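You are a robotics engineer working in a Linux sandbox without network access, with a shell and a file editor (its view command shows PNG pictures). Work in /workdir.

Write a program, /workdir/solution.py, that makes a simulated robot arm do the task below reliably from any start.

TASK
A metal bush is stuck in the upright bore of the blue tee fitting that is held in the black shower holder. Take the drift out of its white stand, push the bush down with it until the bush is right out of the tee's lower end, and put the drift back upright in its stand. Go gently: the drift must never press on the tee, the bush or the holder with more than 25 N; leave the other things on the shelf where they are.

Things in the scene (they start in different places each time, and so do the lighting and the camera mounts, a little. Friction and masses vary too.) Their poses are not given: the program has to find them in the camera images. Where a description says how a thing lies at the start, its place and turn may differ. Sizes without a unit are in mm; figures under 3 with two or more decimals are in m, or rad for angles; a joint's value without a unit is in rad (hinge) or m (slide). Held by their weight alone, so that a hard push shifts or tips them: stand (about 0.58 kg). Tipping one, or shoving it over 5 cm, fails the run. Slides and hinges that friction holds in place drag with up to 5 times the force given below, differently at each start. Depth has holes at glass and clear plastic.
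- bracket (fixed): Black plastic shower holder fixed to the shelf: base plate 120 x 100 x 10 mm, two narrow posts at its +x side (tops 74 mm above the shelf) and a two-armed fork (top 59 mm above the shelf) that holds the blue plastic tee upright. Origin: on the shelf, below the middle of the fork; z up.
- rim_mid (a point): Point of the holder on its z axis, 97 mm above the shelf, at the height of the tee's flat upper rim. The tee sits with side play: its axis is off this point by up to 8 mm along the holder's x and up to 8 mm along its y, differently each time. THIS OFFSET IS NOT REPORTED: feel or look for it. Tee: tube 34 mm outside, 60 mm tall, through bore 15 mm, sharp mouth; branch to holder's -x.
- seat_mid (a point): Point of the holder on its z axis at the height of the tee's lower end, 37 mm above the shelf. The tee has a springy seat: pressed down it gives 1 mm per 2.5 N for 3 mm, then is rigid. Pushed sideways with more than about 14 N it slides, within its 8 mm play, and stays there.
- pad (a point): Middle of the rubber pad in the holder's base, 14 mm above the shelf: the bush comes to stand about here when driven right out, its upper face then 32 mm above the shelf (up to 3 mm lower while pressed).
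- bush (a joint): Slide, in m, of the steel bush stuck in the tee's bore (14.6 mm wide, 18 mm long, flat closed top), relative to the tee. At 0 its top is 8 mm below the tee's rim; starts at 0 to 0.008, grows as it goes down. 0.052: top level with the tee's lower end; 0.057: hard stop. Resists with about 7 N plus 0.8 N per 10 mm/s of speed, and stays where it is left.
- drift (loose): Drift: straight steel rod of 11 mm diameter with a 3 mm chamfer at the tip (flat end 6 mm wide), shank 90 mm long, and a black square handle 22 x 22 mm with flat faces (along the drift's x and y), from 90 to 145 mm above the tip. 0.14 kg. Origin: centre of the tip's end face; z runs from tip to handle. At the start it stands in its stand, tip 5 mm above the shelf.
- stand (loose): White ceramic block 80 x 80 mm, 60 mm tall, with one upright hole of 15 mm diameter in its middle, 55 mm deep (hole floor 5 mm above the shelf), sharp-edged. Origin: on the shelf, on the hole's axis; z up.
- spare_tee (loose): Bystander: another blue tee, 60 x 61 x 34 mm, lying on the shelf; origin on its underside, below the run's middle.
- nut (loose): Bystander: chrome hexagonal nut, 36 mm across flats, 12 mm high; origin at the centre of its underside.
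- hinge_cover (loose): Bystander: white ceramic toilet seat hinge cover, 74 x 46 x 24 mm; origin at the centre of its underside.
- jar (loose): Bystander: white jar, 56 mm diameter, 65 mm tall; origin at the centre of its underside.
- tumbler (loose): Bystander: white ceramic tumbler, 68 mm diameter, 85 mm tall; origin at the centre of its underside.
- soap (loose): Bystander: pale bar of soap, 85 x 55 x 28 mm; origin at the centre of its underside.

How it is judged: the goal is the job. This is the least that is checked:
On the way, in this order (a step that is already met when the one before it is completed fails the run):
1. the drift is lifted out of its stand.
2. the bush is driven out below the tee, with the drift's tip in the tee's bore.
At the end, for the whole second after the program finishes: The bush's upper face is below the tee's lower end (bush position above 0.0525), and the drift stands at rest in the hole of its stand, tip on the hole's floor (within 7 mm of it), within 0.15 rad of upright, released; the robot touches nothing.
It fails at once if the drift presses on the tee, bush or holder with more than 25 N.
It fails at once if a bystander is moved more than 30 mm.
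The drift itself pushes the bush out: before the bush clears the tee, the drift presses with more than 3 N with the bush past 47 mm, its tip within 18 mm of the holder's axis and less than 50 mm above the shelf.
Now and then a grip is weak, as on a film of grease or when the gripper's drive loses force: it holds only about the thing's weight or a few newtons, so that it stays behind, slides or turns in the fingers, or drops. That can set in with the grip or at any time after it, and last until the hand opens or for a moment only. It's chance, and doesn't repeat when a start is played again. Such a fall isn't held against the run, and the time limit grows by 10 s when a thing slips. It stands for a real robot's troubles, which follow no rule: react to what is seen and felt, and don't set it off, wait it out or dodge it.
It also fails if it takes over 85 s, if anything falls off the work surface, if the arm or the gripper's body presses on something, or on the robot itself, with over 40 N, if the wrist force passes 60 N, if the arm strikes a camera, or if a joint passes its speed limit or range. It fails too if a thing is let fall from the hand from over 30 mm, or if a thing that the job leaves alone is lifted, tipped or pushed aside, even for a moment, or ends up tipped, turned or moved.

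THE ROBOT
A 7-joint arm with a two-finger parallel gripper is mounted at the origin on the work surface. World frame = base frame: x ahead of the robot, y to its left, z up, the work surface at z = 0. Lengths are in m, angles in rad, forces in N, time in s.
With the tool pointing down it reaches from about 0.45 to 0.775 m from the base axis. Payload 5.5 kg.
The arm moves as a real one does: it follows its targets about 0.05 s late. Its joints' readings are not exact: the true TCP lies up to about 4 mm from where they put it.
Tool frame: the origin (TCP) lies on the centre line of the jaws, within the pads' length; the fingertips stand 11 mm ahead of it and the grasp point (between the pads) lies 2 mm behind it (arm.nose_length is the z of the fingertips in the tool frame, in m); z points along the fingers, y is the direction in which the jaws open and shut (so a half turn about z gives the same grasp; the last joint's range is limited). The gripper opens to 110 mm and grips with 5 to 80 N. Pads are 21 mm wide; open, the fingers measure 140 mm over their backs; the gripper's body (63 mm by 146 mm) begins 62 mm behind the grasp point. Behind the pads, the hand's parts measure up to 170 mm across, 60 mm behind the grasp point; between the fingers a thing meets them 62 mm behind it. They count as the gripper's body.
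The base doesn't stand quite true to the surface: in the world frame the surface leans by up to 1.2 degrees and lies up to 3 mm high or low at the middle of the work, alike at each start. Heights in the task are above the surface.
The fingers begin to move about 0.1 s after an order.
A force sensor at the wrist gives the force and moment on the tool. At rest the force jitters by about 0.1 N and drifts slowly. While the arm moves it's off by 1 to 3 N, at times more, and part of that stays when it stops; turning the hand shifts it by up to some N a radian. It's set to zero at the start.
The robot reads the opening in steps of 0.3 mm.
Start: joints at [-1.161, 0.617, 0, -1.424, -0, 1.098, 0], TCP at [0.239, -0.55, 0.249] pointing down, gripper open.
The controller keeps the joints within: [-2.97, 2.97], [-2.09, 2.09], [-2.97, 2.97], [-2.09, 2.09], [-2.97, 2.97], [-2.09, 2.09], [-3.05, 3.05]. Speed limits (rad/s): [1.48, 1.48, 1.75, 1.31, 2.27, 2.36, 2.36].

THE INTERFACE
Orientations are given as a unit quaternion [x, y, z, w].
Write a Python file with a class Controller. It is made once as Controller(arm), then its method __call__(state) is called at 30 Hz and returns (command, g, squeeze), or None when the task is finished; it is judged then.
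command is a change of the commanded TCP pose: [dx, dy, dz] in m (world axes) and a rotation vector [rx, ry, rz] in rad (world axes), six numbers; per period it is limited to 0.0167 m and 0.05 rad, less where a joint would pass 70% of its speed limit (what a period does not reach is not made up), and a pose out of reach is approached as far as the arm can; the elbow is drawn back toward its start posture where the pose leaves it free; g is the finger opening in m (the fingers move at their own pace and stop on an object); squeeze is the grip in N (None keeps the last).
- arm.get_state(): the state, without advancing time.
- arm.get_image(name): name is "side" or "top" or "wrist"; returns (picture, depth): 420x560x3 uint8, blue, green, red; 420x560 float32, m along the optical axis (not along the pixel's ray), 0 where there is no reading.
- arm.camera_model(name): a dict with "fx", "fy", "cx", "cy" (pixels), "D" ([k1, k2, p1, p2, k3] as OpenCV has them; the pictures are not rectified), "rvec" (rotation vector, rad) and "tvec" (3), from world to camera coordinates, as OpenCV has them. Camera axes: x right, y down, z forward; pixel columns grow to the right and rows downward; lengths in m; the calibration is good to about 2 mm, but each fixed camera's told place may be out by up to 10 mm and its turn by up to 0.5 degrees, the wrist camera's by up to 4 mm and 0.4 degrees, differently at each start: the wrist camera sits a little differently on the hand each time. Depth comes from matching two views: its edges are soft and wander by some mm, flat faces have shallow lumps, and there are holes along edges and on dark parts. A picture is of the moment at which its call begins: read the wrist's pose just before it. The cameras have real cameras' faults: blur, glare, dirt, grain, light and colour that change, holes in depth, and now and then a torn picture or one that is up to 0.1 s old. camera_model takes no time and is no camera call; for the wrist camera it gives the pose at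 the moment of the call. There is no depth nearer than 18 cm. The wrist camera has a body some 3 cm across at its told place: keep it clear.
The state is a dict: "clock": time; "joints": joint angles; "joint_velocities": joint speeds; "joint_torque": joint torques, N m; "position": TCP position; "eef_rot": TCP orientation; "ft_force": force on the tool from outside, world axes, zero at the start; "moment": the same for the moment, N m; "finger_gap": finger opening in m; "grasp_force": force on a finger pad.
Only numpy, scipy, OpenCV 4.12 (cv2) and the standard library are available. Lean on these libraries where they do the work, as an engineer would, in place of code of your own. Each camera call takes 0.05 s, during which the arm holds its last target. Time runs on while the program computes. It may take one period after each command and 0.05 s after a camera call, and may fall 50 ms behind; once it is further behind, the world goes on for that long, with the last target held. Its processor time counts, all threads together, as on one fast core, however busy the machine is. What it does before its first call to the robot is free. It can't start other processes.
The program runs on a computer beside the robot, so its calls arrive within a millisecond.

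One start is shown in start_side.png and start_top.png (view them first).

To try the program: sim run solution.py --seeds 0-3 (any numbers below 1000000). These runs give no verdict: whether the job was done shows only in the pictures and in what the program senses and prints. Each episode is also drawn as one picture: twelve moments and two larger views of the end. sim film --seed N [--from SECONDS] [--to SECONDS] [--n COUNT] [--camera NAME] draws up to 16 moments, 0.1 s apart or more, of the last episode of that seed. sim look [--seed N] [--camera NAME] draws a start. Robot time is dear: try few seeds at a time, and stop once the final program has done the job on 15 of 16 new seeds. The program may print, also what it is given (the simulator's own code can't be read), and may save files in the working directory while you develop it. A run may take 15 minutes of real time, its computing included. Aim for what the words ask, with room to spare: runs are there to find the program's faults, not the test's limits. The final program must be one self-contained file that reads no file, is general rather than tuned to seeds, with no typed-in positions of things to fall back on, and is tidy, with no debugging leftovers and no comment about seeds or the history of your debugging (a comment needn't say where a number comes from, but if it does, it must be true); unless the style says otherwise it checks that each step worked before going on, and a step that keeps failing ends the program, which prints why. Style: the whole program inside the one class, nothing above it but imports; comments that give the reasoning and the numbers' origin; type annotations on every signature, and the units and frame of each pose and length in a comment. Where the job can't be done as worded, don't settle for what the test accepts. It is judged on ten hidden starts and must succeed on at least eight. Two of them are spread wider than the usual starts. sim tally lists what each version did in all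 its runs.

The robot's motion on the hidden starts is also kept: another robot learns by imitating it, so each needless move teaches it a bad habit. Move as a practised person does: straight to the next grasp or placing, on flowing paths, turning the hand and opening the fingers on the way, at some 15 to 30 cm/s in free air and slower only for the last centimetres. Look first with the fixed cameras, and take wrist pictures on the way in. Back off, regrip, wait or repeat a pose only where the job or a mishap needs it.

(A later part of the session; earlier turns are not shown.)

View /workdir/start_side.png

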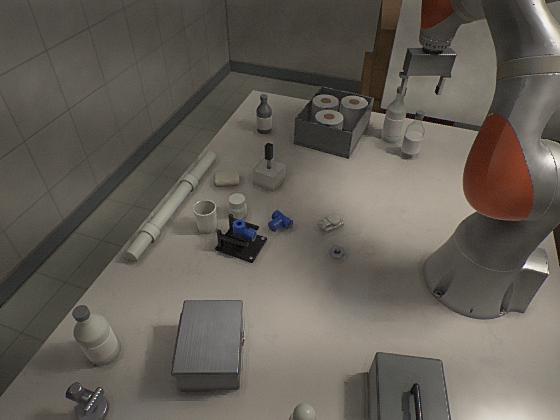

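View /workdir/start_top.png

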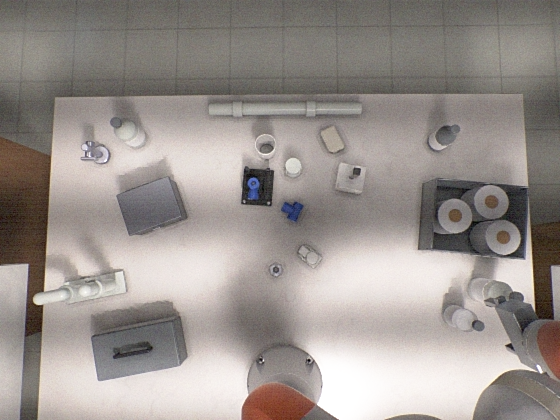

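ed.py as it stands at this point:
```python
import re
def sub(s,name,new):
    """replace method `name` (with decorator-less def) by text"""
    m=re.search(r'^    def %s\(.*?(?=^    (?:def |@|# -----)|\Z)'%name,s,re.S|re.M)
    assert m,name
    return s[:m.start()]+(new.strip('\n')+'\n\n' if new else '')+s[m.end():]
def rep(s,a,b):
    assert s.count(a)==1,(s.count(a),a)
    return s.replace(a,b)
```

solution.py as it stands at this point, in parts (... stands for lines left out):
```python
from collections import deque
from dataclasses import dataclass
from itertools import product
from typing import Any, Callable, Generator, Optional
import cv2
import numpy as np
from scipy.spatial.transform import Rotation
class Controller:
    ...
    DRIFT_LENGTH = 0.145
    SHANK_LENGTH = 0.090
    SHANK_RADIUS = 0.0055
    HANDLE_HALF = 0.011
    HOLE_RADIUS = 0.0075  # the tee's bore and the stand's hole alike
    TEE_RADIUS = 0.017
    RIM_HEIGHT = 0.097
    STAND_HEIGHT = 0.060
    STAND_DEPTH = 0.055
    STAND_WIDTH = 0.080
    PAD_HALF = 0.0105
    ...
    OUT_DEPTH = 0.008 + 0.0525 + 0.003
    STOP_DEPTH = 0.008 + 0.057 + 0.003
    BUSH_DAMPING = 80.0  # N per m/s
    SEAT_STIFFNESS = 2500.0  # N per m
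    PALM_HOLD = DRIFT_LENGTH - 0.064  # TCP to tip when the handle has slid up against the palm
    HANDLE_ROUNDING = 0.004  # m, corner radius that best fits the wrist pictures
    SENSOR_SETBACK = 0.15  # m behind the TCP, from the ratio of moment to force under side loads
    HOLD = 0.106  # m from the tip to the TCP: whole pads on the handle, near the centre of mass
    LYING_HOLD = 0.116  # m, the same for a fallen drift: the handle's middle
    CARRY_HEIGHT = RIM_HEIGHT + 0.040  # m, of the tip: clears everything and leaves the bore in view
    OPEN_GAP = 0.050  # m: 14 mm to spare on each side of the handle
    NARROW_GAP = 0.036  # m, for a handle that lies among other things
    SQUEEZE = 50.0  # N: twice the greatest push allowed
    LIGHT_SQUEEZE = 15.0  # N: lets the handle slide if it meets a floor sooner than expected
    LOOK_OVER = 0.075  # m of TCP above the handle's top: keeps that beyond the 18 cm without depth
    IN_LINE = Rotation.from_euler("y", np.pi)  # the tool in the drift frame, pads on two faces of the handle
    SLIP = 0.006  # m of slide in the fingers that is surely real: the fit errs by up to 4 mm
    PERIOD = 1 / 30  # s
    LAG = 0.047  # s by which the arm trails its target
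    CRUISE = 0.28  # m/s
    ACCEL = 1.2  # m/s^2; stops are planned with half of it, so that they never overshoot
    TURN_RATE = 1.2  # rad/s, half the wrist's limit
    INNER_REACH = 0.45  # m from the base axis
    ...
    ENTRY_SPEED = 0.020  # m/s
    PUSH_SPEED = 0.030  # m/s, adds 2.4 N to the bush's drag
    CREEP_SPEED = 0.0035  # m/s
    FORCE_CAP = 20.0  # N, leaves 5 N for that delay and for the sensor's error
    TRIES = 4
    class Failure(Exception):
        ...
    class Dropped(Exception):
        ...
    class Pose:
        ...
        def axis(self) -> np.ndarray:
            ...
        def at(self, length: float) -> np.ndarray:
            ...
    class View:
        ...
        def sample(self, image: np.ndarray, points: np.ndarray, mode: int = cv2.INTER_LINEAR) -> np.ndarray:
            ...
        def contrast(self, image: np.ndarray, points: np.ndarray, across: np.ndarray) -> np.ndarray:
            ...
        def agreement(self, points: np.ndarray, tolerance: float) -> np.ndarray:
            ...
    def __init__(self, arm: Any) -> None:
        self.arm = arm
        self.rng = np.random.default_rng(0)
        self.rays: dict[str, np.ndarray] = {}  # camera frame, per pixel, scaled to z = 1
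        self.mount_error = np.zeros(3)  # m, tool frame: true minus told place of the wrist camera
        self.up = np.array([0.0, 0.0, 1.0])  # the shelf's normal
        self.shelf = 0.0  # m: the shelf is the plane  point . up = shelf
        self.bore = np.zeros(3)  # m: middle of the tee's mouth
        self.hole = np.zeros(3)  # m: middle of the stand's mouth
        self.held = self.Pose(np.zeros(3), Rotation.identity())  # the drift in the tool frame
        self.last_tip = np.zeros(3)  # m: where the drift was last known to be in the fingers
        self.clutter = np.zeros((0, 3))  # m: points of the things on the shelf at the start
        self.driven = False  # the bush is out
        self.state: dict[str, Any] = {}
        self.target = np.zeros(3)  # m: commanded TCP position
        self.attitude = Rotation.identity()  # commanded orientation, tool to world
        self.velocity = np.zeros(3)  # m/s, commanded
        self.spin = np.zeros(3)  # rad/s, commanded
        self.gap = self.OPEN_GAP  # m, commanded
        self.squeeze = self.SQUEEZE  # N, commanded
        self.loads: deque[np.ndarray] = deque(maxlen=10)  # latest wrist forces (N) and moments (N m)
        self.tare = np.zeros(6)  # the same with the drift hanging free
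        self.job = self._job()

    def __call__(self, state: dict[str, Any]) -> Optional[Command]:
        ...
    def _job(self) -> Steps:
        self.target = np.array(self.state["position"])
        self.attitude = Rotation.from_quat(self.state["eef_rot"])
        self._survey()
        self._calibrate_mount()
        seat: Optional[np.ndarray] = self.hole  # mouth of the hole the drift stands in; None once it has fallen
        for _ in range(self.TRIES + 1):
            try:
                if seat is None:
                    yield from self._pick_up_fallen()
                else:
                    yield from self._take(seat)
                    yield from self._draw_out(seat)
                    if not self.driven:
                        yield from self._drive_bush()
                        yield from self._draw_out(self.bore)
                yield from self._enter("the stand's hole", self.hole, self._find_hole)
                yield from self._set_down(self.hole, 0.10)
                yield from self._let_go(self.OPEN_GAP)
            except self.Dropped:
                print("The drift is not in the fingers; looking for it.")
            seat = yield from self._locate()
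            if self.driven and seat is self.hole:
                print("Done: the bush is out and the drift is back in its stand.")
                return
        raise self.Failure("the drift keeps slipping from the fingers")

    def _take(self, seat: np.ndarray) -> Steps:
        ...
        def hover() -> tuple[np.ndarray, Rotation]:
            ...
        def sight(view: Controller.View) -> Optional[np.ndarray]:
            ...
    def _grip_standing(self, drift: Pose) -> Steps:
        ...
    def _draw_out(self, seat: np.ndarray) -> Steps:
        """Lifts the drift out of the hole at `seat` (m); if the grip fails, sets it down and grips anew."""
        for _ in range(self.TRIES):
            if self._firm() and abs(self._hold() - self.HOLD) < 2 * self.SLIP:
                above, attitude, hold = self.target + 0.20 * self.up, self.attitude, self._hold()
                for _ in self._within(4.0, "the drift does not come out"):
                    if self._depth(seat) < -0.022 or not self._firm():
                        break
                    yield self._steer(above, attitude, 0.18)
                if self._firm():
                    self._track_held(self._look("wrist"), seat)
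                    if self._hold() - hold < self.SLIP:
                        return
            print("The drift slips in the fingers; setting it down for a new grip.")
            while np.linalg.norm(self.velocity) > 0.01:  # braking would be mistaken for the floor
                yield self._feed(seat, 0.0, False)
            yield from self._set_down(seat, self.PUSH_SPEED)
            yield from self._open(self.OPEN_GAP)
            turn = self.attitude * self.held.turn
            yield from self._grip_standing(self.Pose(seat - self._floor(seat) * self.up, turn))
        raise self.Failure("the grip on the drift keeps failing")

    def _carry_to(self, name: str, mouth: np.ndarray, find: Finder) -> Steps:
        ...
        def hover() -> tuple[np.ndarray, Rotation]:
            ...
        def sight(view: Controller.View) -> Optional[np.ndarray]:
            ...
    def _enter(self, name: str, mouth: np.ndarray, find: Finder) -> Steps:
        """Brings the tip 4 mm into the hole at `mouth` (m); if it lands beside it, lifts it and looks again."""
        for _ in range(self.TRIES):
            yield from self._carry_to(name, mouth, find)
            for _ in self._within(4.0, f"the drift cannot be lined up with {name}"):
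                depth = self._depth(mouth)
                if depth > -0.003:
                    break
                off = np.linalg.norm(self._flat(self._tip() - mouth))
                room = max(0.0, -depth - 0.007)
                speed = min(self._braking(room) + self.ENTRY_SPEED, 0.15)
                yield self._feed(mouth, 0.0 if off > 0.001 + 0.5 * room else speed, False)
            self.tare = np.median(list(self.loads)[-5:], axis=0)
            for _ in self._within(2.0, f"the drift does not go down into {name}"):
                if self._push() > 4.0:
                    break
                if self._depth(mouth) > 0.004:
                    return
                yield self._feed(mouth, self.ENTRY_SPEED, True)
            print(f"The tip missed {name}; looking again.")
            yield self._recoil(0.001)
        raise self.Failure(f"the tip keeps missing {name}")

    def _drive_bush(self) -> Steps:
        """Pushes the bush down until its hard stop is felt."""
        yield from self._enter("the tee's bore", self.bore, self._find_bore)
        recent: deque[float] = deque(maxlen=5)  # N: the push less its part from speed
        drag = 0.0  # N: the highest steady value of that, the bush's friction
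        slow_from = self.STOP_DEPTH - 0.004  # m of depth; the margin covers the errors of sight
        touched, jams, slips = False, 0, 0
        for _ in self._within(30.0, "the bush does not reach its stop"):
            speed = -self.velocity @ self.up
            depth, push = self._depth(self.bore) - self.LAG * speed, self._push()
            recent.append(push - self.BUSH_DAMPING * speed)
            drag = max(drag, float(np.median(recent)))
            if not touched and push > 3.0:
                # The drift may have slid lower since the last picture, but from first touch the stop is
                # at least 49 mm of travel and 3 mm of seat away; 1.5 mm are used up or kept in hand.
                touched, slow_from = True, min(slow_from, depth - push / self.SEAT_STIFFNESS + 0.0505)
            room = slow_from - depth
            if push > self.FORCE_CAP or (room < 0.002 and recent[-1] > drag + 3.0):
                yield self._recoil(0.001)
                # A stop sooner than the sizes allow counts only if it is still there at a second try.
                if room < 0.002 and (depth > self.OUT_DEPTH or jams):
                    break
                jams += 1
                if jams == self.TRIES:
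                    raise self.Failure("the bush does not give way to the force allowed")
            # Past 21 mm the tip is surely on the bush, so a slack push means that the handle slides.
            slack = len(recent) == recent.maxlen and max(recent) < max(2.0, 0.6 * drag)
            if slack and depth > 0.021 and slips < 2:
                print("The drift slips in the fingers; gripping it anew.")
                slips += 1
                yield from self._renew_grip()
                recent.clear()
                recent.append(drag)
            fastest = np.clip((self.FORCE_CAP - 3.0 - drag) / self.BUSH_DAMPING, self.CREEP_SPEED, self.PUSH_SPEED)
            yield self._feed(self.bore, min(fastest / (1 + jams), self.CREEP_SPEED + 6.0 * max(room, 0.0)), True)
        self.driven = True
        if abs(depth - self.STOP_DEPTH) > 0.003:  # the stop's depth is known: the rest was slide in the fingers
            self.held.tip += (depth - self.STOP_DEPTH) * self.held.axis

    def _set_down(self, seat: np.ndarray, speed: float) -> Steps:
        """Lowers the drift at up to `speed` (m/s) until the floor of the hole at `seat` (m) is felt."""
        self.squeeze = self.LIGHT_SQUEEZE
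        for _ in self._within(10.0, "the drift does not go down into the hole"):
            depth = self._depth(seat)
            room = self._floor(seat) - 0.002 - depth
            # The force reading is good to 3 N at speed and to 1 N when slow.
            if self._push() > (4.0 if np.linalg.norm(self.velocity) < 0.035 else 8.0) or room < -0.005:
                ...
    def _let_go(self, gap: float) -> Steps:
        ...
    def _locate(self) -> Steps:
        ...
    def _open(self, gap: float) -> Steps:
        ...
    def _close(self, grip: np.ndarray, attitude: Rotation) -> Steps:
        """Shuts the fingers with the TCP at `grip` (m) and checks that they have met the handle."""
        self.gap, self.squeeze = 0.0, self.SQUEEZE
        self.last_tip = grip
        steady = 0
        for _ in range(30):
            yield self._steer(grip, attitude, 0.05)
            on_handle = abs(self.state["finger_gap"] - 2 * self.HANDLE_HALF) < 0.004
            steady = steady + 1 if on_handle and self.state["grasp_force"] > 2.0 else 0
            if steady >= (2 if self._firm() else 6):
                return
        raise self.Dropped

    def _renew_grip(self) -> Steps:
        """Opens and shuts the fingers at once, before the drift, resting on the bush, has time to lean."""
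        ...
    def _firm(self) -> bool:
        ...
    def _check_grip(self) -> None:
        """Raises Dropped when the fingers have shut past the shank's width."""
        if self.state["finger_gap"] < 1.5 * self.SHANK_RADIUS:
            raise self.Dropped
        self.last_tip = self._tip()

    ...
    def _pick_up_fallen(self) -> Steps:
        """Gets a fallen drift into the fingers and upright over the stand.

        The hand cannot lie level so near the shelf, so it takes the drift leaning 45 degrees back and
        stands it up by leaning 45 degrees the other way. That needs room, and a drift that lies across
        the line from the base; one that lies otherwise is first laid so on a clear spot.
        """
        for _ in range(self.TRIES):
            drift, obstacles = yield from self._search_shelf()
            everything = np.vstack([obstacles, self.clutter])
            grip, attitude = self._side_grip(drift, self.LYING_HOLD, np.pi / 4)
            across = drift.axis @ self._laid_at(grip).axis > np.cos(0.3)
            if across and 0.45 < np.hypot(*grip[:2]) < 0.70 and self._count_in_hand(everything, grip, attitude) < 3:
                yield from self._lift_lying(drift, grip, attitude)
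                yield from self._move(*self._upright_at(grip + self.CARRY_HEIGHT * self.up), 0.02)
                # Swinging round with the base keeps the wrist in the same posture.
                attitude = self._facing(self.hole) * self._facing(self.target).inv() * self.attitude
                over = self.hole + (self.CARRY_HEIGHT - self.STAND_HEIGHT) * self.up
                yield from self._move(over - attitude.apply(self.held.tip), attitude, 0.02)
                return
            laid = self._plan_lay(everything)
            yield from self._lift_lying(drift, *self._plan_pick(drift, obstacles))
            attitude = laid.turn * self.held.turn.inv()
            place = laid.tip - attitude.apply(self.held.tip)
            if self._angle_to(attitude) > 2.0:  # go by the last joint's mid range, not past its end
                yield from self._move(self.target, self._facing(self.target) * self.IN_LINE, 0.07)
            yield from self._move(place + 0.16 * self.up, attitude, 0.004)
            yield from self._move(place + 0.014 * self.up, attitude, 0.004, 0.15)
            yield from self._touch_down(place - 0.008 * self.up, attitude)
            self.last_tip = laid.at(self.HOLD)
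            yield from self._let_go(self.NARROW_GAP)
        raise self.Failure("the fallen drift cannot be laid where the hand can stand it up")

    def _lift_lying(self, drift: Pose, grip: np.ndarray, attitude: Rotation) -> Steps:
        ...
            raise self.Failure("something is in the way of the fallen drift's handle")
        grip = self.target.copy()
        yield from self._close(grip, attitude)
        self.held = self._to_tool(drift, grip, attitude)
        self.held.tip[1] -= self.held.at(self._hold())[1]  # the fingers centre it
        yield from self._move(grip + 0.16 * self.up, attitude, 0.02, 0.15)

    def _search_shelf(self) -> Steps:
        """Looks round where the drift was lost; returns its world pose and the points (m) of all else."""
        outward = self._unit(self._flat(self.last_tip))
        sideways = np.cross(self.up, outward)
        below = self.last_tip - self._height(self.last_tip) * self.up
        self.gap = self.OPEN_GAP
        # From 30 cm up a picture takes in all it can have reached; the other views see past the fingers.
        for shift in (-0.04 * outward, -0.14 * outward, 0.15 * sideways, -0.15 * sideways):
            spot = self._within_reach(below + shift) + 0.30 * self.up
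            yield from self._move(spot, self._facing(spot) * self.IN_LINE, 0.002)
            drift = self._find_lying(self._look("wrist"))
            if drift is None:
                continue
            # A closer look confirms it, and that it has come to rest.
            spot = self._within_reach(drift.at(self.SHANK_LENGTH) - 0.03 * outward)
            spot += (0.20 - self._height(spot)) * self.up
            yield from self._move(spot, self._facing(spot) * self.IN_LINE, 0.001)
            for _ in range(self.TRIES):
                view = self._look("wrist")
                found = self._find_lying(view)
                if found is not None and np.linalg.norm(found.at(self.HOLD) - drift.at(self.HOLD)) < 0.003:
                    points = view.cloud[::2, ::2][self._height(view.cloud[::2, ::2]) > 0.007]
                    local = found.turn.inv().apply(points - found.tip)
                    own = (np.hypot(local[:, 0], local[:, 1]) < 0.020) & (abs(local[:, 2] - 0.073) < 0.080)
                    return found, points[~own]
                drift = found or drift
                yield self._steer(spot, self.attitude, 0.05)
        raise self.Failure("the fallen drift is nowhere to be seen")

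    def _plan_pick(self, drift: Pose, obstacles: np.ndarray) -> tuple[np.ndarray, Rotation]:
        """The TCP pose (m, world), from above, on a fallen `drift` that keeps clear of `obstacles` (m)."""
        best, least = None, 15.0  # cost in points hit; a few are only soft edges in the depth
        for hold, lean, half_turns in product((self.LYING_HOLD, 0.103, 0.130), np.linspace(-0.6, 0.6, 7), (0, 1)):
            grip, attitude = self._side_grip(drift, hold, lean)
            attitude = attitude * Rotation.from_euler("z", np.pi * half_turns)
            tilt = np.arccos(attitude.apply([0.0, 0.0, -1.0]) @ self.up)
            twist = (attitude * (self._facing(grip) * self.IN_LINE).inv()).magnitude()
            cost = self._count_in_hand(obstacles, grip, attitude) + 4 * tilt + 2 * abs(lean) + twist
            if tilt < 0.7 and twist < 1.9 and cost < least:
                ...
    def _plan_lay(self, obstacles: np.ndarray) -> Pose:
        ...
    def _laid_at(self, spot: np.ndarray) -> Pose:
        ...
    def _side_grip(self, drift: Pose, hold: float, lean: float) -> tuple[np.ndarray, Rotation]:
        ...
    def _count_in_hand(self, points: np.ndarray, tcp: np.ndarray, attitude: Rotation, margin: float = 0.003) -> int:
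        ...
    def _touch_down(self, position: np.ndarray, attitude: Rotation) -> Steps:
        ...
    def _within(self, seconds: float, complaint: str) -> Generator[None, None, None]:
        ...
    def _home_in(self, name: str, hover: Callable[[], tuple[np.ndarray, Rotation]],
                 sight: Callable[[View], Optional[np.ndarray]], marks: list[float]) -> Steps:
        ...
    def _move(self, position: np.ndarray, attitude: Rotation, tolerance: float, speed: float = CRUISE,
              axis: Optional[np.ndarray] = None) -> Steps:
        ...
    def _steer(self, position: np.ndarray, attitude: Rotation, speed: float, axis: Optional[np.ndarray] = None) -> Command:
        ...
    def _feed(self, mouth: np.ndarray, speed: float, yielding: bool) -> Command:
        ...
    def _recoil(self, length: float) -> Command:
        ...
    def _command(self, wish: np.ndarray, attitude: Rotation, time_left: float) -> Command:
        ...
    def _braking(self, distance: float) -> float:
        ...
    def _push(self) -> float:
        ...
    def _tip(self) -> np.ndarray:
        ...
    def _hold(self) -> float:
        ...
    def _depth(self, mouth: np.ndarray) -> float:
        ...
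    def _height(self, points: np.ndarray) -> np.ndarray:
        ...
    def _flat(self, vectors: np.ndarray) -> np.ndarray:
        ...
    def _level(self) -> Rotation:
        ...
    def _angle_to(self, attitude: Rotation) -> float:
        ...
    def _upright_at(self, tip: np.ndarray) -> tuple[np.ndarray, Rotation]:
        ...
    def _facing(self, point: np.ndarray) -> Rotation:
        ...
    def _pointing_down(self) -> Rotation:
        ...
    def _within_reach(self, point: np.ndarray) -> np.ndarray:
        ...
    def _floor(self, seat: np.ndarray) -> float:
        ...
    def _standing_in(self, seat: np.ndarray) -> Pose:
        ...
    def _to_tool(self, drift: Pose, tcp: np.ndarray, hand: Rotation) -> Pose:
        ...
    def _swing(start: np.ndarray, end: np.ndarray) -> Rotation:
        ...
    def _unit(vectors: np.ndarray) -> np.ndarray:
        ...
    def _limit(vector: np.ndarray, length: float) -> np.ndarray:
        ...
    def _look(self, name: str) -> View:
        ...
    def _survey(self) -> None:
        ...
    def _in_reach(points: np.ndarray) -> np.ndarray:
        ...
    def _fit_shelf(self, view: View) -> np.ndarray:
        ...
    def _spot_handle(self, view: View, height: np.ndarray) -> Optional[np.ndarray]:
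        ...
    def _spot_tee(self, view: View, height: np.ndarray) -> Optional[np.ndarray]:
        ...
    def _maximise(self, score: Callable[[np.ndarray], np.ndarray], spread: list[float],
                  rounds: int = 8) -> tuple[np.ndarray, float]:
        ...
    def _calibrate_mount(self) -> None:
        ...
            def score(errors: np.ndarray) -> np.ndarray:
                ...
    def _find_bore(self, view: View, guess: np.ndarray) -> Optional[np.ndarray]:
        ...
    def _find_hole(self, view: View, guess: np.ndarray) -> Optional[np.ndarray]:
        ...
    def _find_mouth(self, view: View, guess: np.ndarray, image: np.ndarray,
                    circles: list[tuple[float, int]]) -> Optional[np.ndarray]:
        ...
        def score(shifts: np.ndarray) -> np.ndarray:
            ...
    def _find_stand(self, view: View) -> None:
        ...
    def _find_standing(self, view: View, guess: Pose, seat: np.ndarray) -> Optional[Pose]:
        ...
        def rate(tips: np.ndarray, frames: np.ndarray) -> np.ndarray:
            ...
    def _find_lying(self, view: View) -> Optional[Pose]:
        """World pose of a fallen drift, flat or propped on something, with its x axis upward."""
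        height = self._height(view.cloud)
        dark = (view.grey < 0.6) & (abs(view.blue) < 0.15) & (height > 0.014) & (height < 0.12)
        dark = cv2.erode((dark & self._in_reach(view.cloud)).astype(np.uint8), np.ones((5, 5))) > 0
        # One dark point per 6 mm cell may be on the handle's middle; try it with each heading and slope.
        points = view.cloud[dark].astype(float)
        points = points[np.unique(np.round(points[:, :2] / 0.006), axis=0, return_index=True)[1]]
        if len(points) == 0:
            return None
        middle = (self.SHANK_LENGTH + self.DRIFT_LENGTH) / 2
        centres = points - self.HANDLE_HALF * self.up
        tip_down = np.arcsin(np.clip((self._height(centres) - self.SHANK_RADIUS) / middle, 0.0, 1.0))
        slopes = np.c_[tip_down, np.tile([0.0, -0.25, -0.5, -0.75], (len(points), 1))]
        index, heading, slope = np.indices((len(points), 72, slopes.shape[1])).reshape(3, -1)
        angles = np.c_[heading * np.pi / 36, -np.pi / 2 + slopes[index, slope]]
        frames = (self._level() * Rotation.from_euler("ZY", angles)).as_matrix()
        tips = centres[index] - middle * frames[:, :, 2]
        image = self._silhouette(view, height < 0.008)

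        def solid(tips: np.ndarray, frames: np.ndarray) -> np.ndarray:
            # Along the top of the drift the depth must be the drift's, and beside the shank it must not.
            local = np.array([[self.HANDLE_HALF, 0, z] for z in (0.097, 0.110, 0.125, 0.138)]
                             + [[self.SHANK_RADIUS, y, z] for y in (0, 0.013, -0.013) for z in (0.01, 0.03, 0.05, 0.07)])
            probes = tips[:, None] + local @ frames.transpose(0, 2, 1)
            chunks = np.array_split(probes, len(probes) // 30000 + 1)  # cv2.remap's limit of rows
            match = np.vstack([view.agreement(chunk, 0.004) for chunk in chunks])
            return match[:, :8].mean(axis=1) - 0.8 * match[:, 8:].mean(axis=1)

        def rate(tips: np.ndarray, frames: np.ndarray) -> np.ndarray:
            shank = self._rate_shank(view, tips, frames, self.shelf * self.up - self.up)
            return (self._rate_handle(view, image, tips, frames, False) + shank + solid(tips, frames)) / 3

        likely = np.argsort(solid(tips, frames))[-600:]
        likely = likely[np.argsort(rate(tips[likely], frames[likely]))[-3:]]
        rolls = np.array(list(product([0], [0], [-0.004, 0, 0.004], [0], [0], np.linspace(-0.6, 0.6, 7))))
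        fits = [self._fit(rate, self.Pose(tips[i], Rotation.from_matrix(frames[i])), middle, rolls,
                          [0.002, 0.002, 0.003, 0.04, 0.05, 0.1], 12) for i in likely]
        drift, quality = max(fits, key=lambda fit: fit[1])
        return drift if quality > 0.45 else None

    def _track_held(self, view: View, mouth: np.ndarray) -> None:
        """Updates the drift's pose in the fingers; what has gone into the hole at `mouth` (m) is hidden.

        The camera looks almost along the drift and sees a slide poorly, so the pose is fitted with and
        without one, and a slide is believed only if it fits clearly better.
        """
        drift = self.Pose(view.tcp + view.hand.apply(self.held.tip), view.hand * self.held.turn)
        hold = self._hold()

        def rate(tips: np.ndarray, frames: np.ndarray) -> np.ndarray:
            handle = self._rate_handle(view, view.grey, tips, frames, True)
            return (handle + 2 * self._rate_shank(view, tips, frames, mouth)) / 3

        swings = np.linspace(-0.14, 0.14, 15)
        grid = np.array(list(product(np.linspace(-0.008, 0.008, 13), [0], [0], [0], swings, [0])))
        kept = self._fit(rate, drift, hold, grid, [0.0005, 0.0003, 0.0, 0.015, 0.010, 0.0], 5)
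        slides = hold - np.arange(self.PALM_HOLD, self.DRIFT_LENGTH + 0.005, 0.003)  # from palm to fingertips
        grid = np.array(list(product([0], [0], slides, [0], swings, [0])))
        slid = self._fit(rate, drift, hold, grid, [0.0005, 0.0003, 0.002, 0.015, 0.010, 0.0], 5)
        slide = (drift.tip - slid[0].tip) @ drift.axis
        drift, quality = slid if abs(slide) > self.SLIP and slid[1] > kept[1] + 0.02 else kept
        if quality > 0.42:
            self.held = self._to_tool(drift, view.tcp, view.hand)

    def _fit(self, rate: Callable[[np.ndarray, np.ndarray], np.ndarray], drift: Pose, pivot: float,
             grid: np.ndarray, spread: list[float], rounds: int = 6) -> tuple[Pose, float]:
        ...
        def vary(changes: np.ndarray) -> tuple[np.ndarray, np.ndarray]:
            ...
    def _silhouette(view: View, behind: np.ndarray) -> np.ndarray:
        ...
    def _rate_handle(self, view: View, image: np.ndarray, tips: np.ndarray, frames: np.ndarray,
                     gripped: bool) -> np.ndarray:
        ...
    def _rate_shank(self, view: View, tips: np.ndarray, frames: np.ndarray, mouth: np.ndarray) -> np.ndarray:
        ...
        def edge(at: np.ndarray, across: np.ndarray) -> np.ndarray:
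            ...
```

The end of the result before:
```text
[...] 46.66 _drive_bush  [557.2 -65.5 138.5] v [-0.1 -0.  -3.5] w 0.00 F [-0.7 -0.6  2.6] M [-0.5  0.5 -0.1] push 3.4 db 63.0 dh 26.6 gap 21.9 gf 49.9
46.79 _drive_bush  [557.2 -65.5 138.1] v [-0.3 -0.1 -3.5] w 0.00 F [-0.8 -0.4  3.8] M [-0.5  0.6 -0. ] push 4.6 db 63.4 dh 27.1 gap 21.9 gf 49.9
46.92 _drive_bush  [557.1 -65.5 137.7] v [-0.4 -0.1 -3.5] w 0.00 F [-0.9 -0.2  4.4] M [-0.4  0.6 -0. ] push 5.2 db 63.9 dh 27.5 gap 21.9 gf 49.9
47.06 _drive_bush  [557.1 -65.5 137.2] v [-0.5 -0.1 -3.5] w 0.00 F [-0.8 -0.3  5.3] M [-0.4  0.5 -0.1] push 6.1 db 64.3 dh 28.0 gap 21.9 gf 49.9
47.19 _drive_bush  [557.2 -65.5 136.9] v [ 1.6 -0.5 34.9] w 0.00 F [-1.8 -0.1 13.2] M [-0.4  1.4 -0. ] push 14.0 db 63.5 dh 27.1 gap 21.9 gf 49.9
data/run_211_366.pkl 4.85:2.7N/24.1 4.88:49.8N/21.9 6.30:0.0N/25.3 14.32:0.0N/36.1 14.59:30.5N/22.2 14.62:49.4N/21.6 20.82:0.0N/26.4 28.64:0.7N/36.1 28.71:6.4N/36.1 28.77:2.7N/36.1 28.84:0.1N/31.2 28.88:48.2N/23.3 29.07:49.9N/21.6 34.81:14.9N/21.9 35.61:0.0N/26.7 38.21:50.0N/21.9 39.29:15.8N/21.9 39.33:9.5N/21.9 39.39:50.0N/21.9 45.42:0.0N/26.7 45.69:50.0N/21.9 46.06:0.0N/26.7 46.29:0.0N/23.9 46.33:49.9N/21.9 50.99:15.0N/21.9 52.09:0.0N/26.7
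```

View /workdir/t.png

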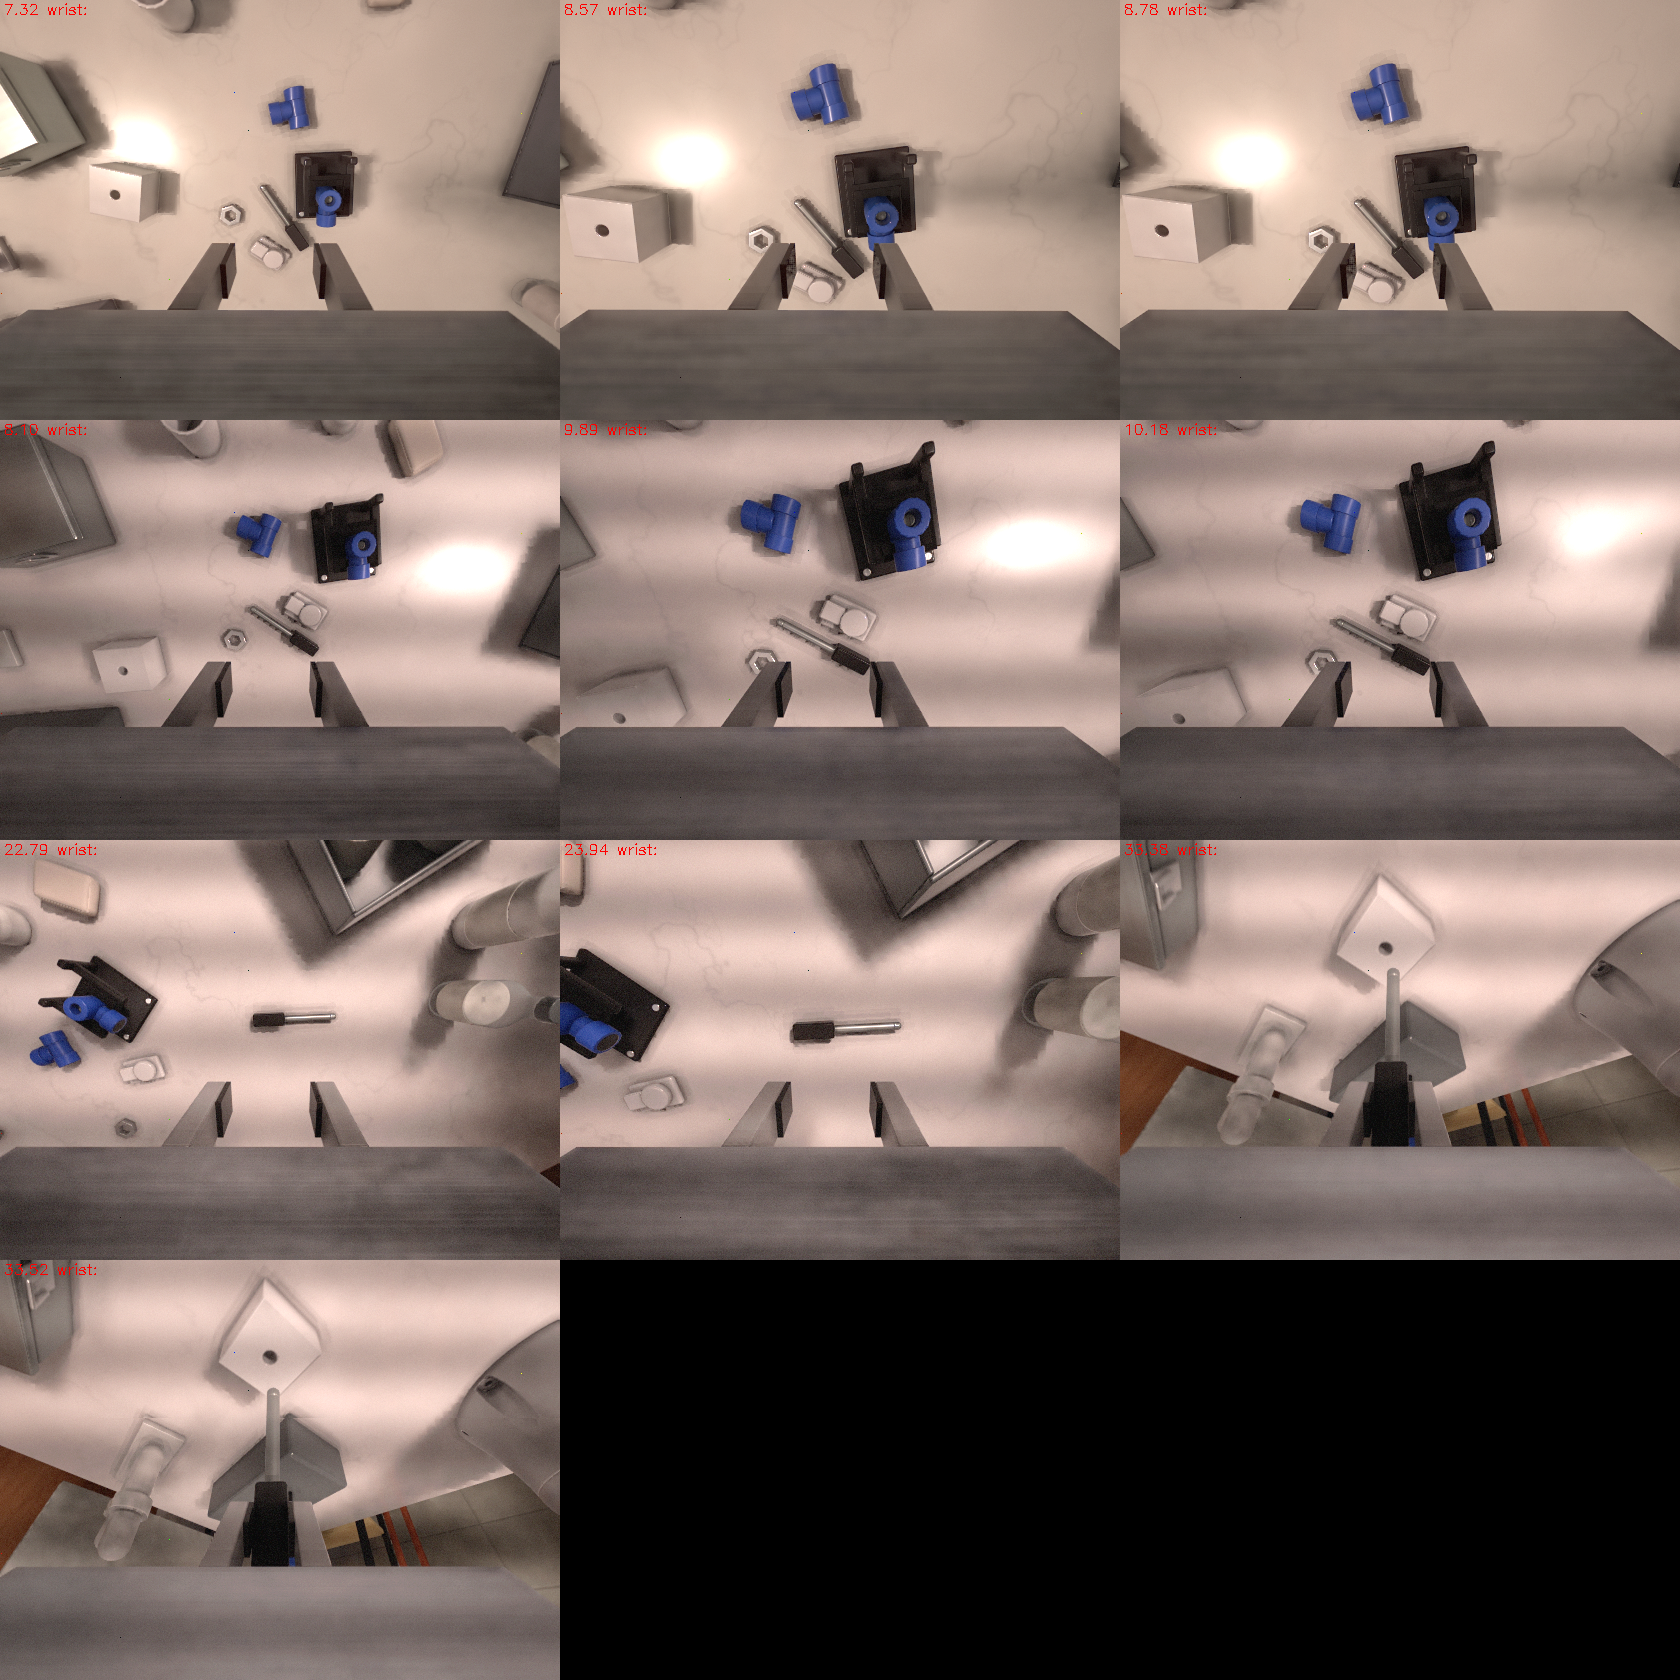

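```bash
cd /workdir; cat > e7.py <<'E'
from ed import *
s=open('solution.py').read()
s=sub(s,'_drive_bush','''
    def _drive_bush(self) -> Steps:
        """Pushes the bush down until its hard stop is felt."""
        yield from self._enter("the tee's bore", self.bore, self._find_bore)
        recent: deque[float] = deque(maxlen=5)  # N: the push less its part from speed
        drag = 0.0  # N: the highest steady value of that, the bush's friction
        slow_from = self.STOP_DEPTH - 0.004  # m of depth; the margin covers the errors of sight
        loaded_at = 0.017  # m: last depth under load; the bush's top starts at most 16 mm down
        touched, jams, slips = False, 0, 0
        for _ in self._within(30.0, "the bush does not reach its stop"):
            speed = -self.velocity @ self.up
            depth, push = self._depth(self.bore) - self.LAG * speed, self._push()
            recent.append(push - self.BUSH_DAMPING * speed)
            drag = max(drag, float(np.median(recent)))
            if not touched and push > 3.0:
                # The drift may have slid lower than was seen, but from first touch the stop is at least
                # 49 mm of travel and 3 mm of seat away; 1.5 mm of that are kept in hand.
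                touched, slow_from = True, min(slow_from, depth - push / self.SEAT_STIFFNESS + 0.0505)
            room = slow_from - depth
            if push > self.FORCE_CAP or (room < 0.002 and recent[-1] > drag + 3.0):
                yield self._recoil(0.001)
                # A stop sooner than the sizes allow counts only if it is still there at a second try.
                if room < 0.002 and (depth > self.OUT_DEPTH or jams):
                    break
                jams += 1
                if jams == self.TRIES:
                    raise self.Failure("the bush does not give way to the force allowed")
            if recent[-1] > max(2.0, 0.6 * drag):
                loaded_at = max(loaded_at, depth)
            elif depth > loaded_at + 0.005 and slips < 2:
                # More slack travel than the seat's spring explains: the handle is sliding up the pads.
                # After two new grips it is left to come up against the palm, which then drives it.
                print("The drift slips in the fingers; gripping it anew.")
                slips += 1
                yield from self._renew_grip()
                self.held.tip += (depth - loaded_at) * self.held.axis
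            fastest = np.clip((self.FORCE_CAP - 3.0 - drag) / self.BUSH_DAMPING, self.CREEP_SPEED, self.PUSH_SPEED)
            yield self._feed(self.bore, min(fastest / (1 + jams), self.CREEP_SPEED + 6.0 * max(room, 0.0)), True)
        self.driven = True
        if abs(depth - self.STOP_DEPTH) > 0.003:  # the stop's depth is known: the rest was slide in the fingers
            self.held.tip += (depth - self.STOP_DEPTH) * self.held.axis
''')
s=rep(s,"abs(self._hold() - self.HOLD) < 2 * self.SLIP:","abs(self._hold() - self.HOLD) < 0.015:  # most of the pads on the handle")
s=rep(s,'''            print(f"The tip missed {name}; looking again.")
''','''            print(f"The tip missed {name}; looking again.")
            self.shaken = True
''')
s=rep(s,'''        """Raises Dropped when the fingers have shut past the shank's width."""''','''        """Notes a failing grip; raises Dropped when the fingers have shut past the shank's width."""''')
s=rep(s,'''            raise self.Dropped
        self.last_tip = self._tip()
''','''            raise self.Dropped
        self.last_tip = self._tip()
        self.shaken = self.shaken or not self._firm()
''')
s=rep(s,"        self.gap, self.squeeze = 0.0, self.SQUEEZE\n        self.last_tip = grip\n","        self.gap, self.squeeze = 0.0, self.SQUEEZE\n        self.last_tip, self.shaken = grip, False\n")
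s=rep(s,"        self.driven = False ","        self.shaken = False  # there has been a sign that the drift may have slid since it was gripped\n        self.driven = False ")
s=rep(s,"        drift, quality = slid if abs(slide) > self.SLIP and slid[1] > kept[1] + 0.02 else kept\n","        believed = abs(slide) > (0.002 if self.shaken else self.SLIP) and slid[1] > kept[1] + 0.02\n        drift, quality = slid if believed else kept\n")
s=sub(s,'_search_shelf','''
    def _search_shelf(self) -> Steps:
        """Looks round where the drift was lost; returns its world pose and the points (m) of all else in view."""
        self.gap = self.OPEN_GAP
        # From 30 cm up a picture takes in all it can have reached; the later views see past the hand.
        for shift in ([0.0, 0.0, 0.0], [-0.15, 0.0, 0.0], [0.0, 0.15, 0.0], [0.0, -0.15, 0.0]):
            yield from self._move(*self._viewpoint(self.last_tip + self._facing(self.last_tip).apply(shift), 0.30), 0.002)
            drift = self._find_lying(self._look("wrist"))
            if drift is None:
                continue
            # A closer look confirms it, and that it has come to rest.
            position, attitude = self._viewpoint(drift.at(self.SHANK_LENGTH), 0.20)
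            yield from self._move(position, attitude, 0.001)
            for _ in range(self.TRIES):
                view = self._look("wrist")
                found = self._find_lying(view)
                if found is not None and np.linalg.norm(found.at(self.HOLD) - drift.at(self.HOLD)) < 0.004:
                    points = view.cloud[::2, ::2][self._height(view.cloud[::2, ::2]) > 0.007]
                    x, y, z = found.turn.inv().apply(points - found.at(self.DRIFT_LENGTH / 2)).T
                    return found, points[(np.hypot(x, y) > 0.020) | (abs(z) > self.DRIFT_LENGTH / 2 + 0.008)]
                drift = found or drift
                yield self._steer(position, attitude, 0.05)
        raise self.Failure("the fallen drift is nowhere to be seen")

    def _viewpoint(self, point: np.ndarray, height: float) -> tuple[np.ndarray, Rotation]:
        """TCP pose (m, world) `height` m above the shelf that shows the shelf at `point` (m) clear of the fingers."""
        radius = np.hypot(*point[:2])
        wanted = radius - 0.04  # the camera is on the hand's outer side
        reach = np.clip(wanted, self.INNER_REACH, 0.70)
        position = point * reach / radius
        position += (height - self._height(position)) * self.up
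        tilt = Rotation.from_euler("y", np.clip(np.arctan2(reach - wanted, height), 0.0, 0.6))
        return position, self._facing(point) * tilt * self.IN_LINE
''')
s=sub(s,'_within_reach','')
s=sub(s,'_plan_pick','''
    def _plan_pick(self, drift: Pose, obstacles: np.ndarray) -> tuple[Pose, np.ndarray, Rotation]:
        """A grip from above on a fallen `drift` (world), within reach and clear of `obstacles` (m).

        Returns the drift as the pads will roll it, and the TCP pose (m, world).
        """
        best, least = None, 15.0  # cost in points hit; a few are only soft edges in the depth
        holds, leans = (self.LYING_HOLD, 0.103, 0.130), np.linspace(-0.6, 0.6, 7)
        for hold, lean, roll, twist in product(holds, leans, (0.0, 0.18, -0.18), (0.0, np.pi)):
            rolled = self.Pose(drift.tip, drift.turn * Rotation.from_euler("z", roll))
            grip, attitude = self._side_grip(rolled, hold, lean)
            attitude = attitude * Rotation.from_euler("z", twist)
            back = attitude.apply([0.0, 0.0, -1.0])
            tilt = np.arccos(min(back @ self.up, 1.0))
            turn = (attitude * (self._facing(grip) * self.IN_LINE).inv()).magnitude()
            # The wrist, 27 cm behind the TCP, gets no nearer the base than 41 cm with the elbow fully bent.
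            if tilt < 0.7 and turn < 1.9 and 0.42 < np.hypot(*(grip + 0.27 * back)[:2]) < 0.775:
                cost = self._count_in_hand(obstacles, grip, attitude) + 4 * tilt + 2 * abs(lean) + 15 * abs(roll) + turn
                if cost < least:
                    best, least = (rolled, grip, attitude), cost
        if best is None:
            raise self.Failure("the fallen drift lies where the hand cannot get at it")
        return best
''')
s=rep(s,"self._lift_lying(drift, *self._plan_pick(drift, obstacles))","self._lift_lying(*self._plan_pick(drift, obstacles))")
s=rep(s,"        rolls = np.array(list(product([0], [0], [-0.004, 0, 0.004], [0], [0], np.linspace(-0.6, 0.6, 7))))\n","        grid = np.array(list(product([0], [0], np.linspace(-0.006, 0.006, 7), [0], [0], [0])))\n")
s=rep(s,"middle, rolls,\n                          [0.002, 0.002, 0.003, 0.04, 0.05, 0.1], 12)","middle, grid,\n                          [0.002, 0.002, 0.002, 0.04, 0.05, 0.0], 10)")
s=rep(s,"quality > 0.45 else None","quality > 0.55 else None")
open('solution.py','w').write(s)
E
python3 e7.py; . f.sh; rm data/run_*; f drop 0.4 13-14 | grep -v '> \|held\|standing'; f dropback 0.6 15-16| grep -v '> \|held\|standing'
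```

```text
seed 13: ran (10.52 s, 0.93 s of it while the program computed)
  peaks (forces smoothed over 0.04 s; joint_speed as a share of its limit): {'wrist_N': 8.49, 'joint_speed': 0.71}
  printed:
    The drift is not in the fingers; looking for it.
    Stopped: the fallen drift lies where the hand cannot get at it.
    data/run_731_235.pkl  pics 9
    5.68 FAULT drop
    7.35 lying (array([347.1, -47.6,  12.5]), array([-84. , -54.2,   1.6]), array([  2.5,  -1. , 100. ])) q 0.82
    8.62 lying (array([347.4, -48.7,  12.7]), array([-83.9, -54.5,   0.5]), array([  1.5,  -1.4, 100. ])) q 0.80
seed 14: ran (47.33 s, 1.18 s of it while the program computed)
  peaks (forces smoothed over 0.04 s; joint_speed as a share of its limit): {'wrist_N': 14.52, 'joint_speed': 0.71}
  printed:
    The drift is not in the fingers; looking for it.
    Done: the bush is out and the drift is back in its stand.
    data/run_066_096.pkl push median 8.5 max 13.1 pics 25
    5.35 FAULT drop
    6.65 lying (array([ 511.7, -136.2,    7.5]), array([-97.3, -22.7,   2.6]), array([  2.9,  -0.9, 100. ])) q 0.81
    8.01 lying (array([ 512.9, -138.8,    6.9]), array([-96.5, -26. ,   1.7]), array([  2.1,  -1.2, 100. ])) q 0.84
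    11.85 recoil push -0.6 depth bore 185.2 hole 147.0
    17.42 recoil push 12.6 depth bore 86.3 hole 48.0
    19.55 lying (array([ 421.6, -178.8,    7.9]), array([40.8, 91.3,  3.1]), array([-0.2, -3.3, 99.9])) q 0.82
    20.72 lying (array([ 422.6, -179.4,    8.3]), array([40.8, 91.2,  3.3]), array([-0.3, -3.5, 99.9])) q 0.79
    25.57 recoil push -1.1 depth bore 4.0 hole -34.3
    29.43 mouth [609.1 102.8  60.4] q 0.90
    29.58 mouth [609.1 101.7  60.5] q 0.84
    31.47 recoil push 17.8 depth bore 89.4 hole 52.1
    35.98 mouth [ 596.9 -217.1   91. ] q 0.82
    36.23 mouth [ 597.3 -216.5   90.7] q 0.81
    40.82 recoil push 13.1 depth bore 68.0 hole 32.1
    42.60 mouth [605.8  79.6  59.8] q 0.66
    42.75 mouth [607.6  99.3  60.1] q 0.56
    42.90 mouth [608.9 100.4  59.3] q 0.70
    45.12 recoil push 7.5 depth bore 91.7 hole 55.4
2 run
seed 15: ran (36.12 s, 4.17 s of it while the program computed)
  peaks (forces smoothed over 0.04 s; joint_speed as a share of its limit): {'wrist_N': 9.71, 'joint_speed': 0.68}
  printed:
    The drift is not in the fingers; looking for it.
    Stopped: the fallen drift is nowhere to be seen.
    data/run_562_873.pkl push median 9.1 max 11.7 pics 21
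    5.05 mouth [473.6 224.8  99.4] q 0.76
    5.23 mouth [473.9 224.8  99.5] q 0.72
    9.35 recoil push 11.7 depth bore 67.8 hole 31.8
    10.70 FAULT dropback
    11.97 lying None q 0.49
    12.96 lying (array([408.4, -77.1,  10.7]), array([-42.3, -90.6,  -0.5]), array([  1.5,  -1.2, 100. ])) q 0.52
    14.30 lying (array([410.9, -76.8,  11. ]), array([-39.5, -91.9,  -0.5]), array([  1.5,  -1.2, 100. ])) q 0.81
    18.68 recoil push -0.3 depth bore 181.5 hole 145.5
    23.08 recoil push 4.8 depth bore 84.3 hole 48.3
    25.22 lying None q 0.54
    26.60 lying None q 0.51
    28.18 lying None q 0.52
    30.45 lying (array([580.7, 355.2,  14. ]), array([-46.3, -88.6,   4.3]), array([ 3.6,  2.9, 99.9])) q 0.52
    33.50 lying None q 0.42
    33.85 lying None q 0.45
    34.13 lying None q 0.42
    34.45 lying None q 0.43
seed 16: ran (41.98 s, 2.63 s of it while the program computed)
  peaks (forces smoothed over 0.04 s; joint_speed as a share of its limit): {'wrist_N': 25.06, 'joint_speed': 0.7}
  printed:
    The drift is not in the fingers; looking for it.
    Done: the bush is out and the drift is back in its stand.
    data/run_659_955.pkl push median 12.3 max 16.9 pics 19
    6.52 mouth [ 518.3 -182.9   92.7] q 0.64
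    6.73 mouth [ 519.8 -179.8   92.8] q 0.66
    6.88 mouth [ 521.8 -174.7   93.6] q 0.62
    7.03 mouth [ 522.  -174.8   94. ] q 0.69
    11.48 recoil push 16.9 depth bore 69.0 hole 33.3
    12.80 FAULT dropback
    14.13 lying (array([579.5, 152.8,  13.3]), array([-47.2,  88.1,   3.1]), array([  1.4,  -2.8, 100. ])) q 0.82
    16.23 lying (array([581.4, 151.7,  13. ]), array([-46.9,  88.3,   2.6]), array([  1.1,  -2.3, 100. ])) q 0.78
    21.07 recoil push -0.1 depth bore 164.2 hole 128.6
    25.24 recoil push 28.9 depth bore 85.4 hole 49.7
    27.57 lying (array([482.1, 122.1,  13.9]), array([-26.6,  96.4,   2.5]), array([  0.9,  -2.4, 100. ])) q 0.80
    29.12 lying (array([482.7, 123.4,  13.3]), array([-26.4,  96.4,   2.4]), array([  0.9,  -2.3, 100. ])) q 0.82
    34.03 recoil push -0.4 depth bore 62.6 hole 26.9
    37.23 mouth [645.9 186.7  62.7] q 0.86
    37.38 mouth [645.8 186.5  63.2] q 0.87
    39.33 recoil push 9.1 depth bore 87.9 hole 53.0
2 run
```

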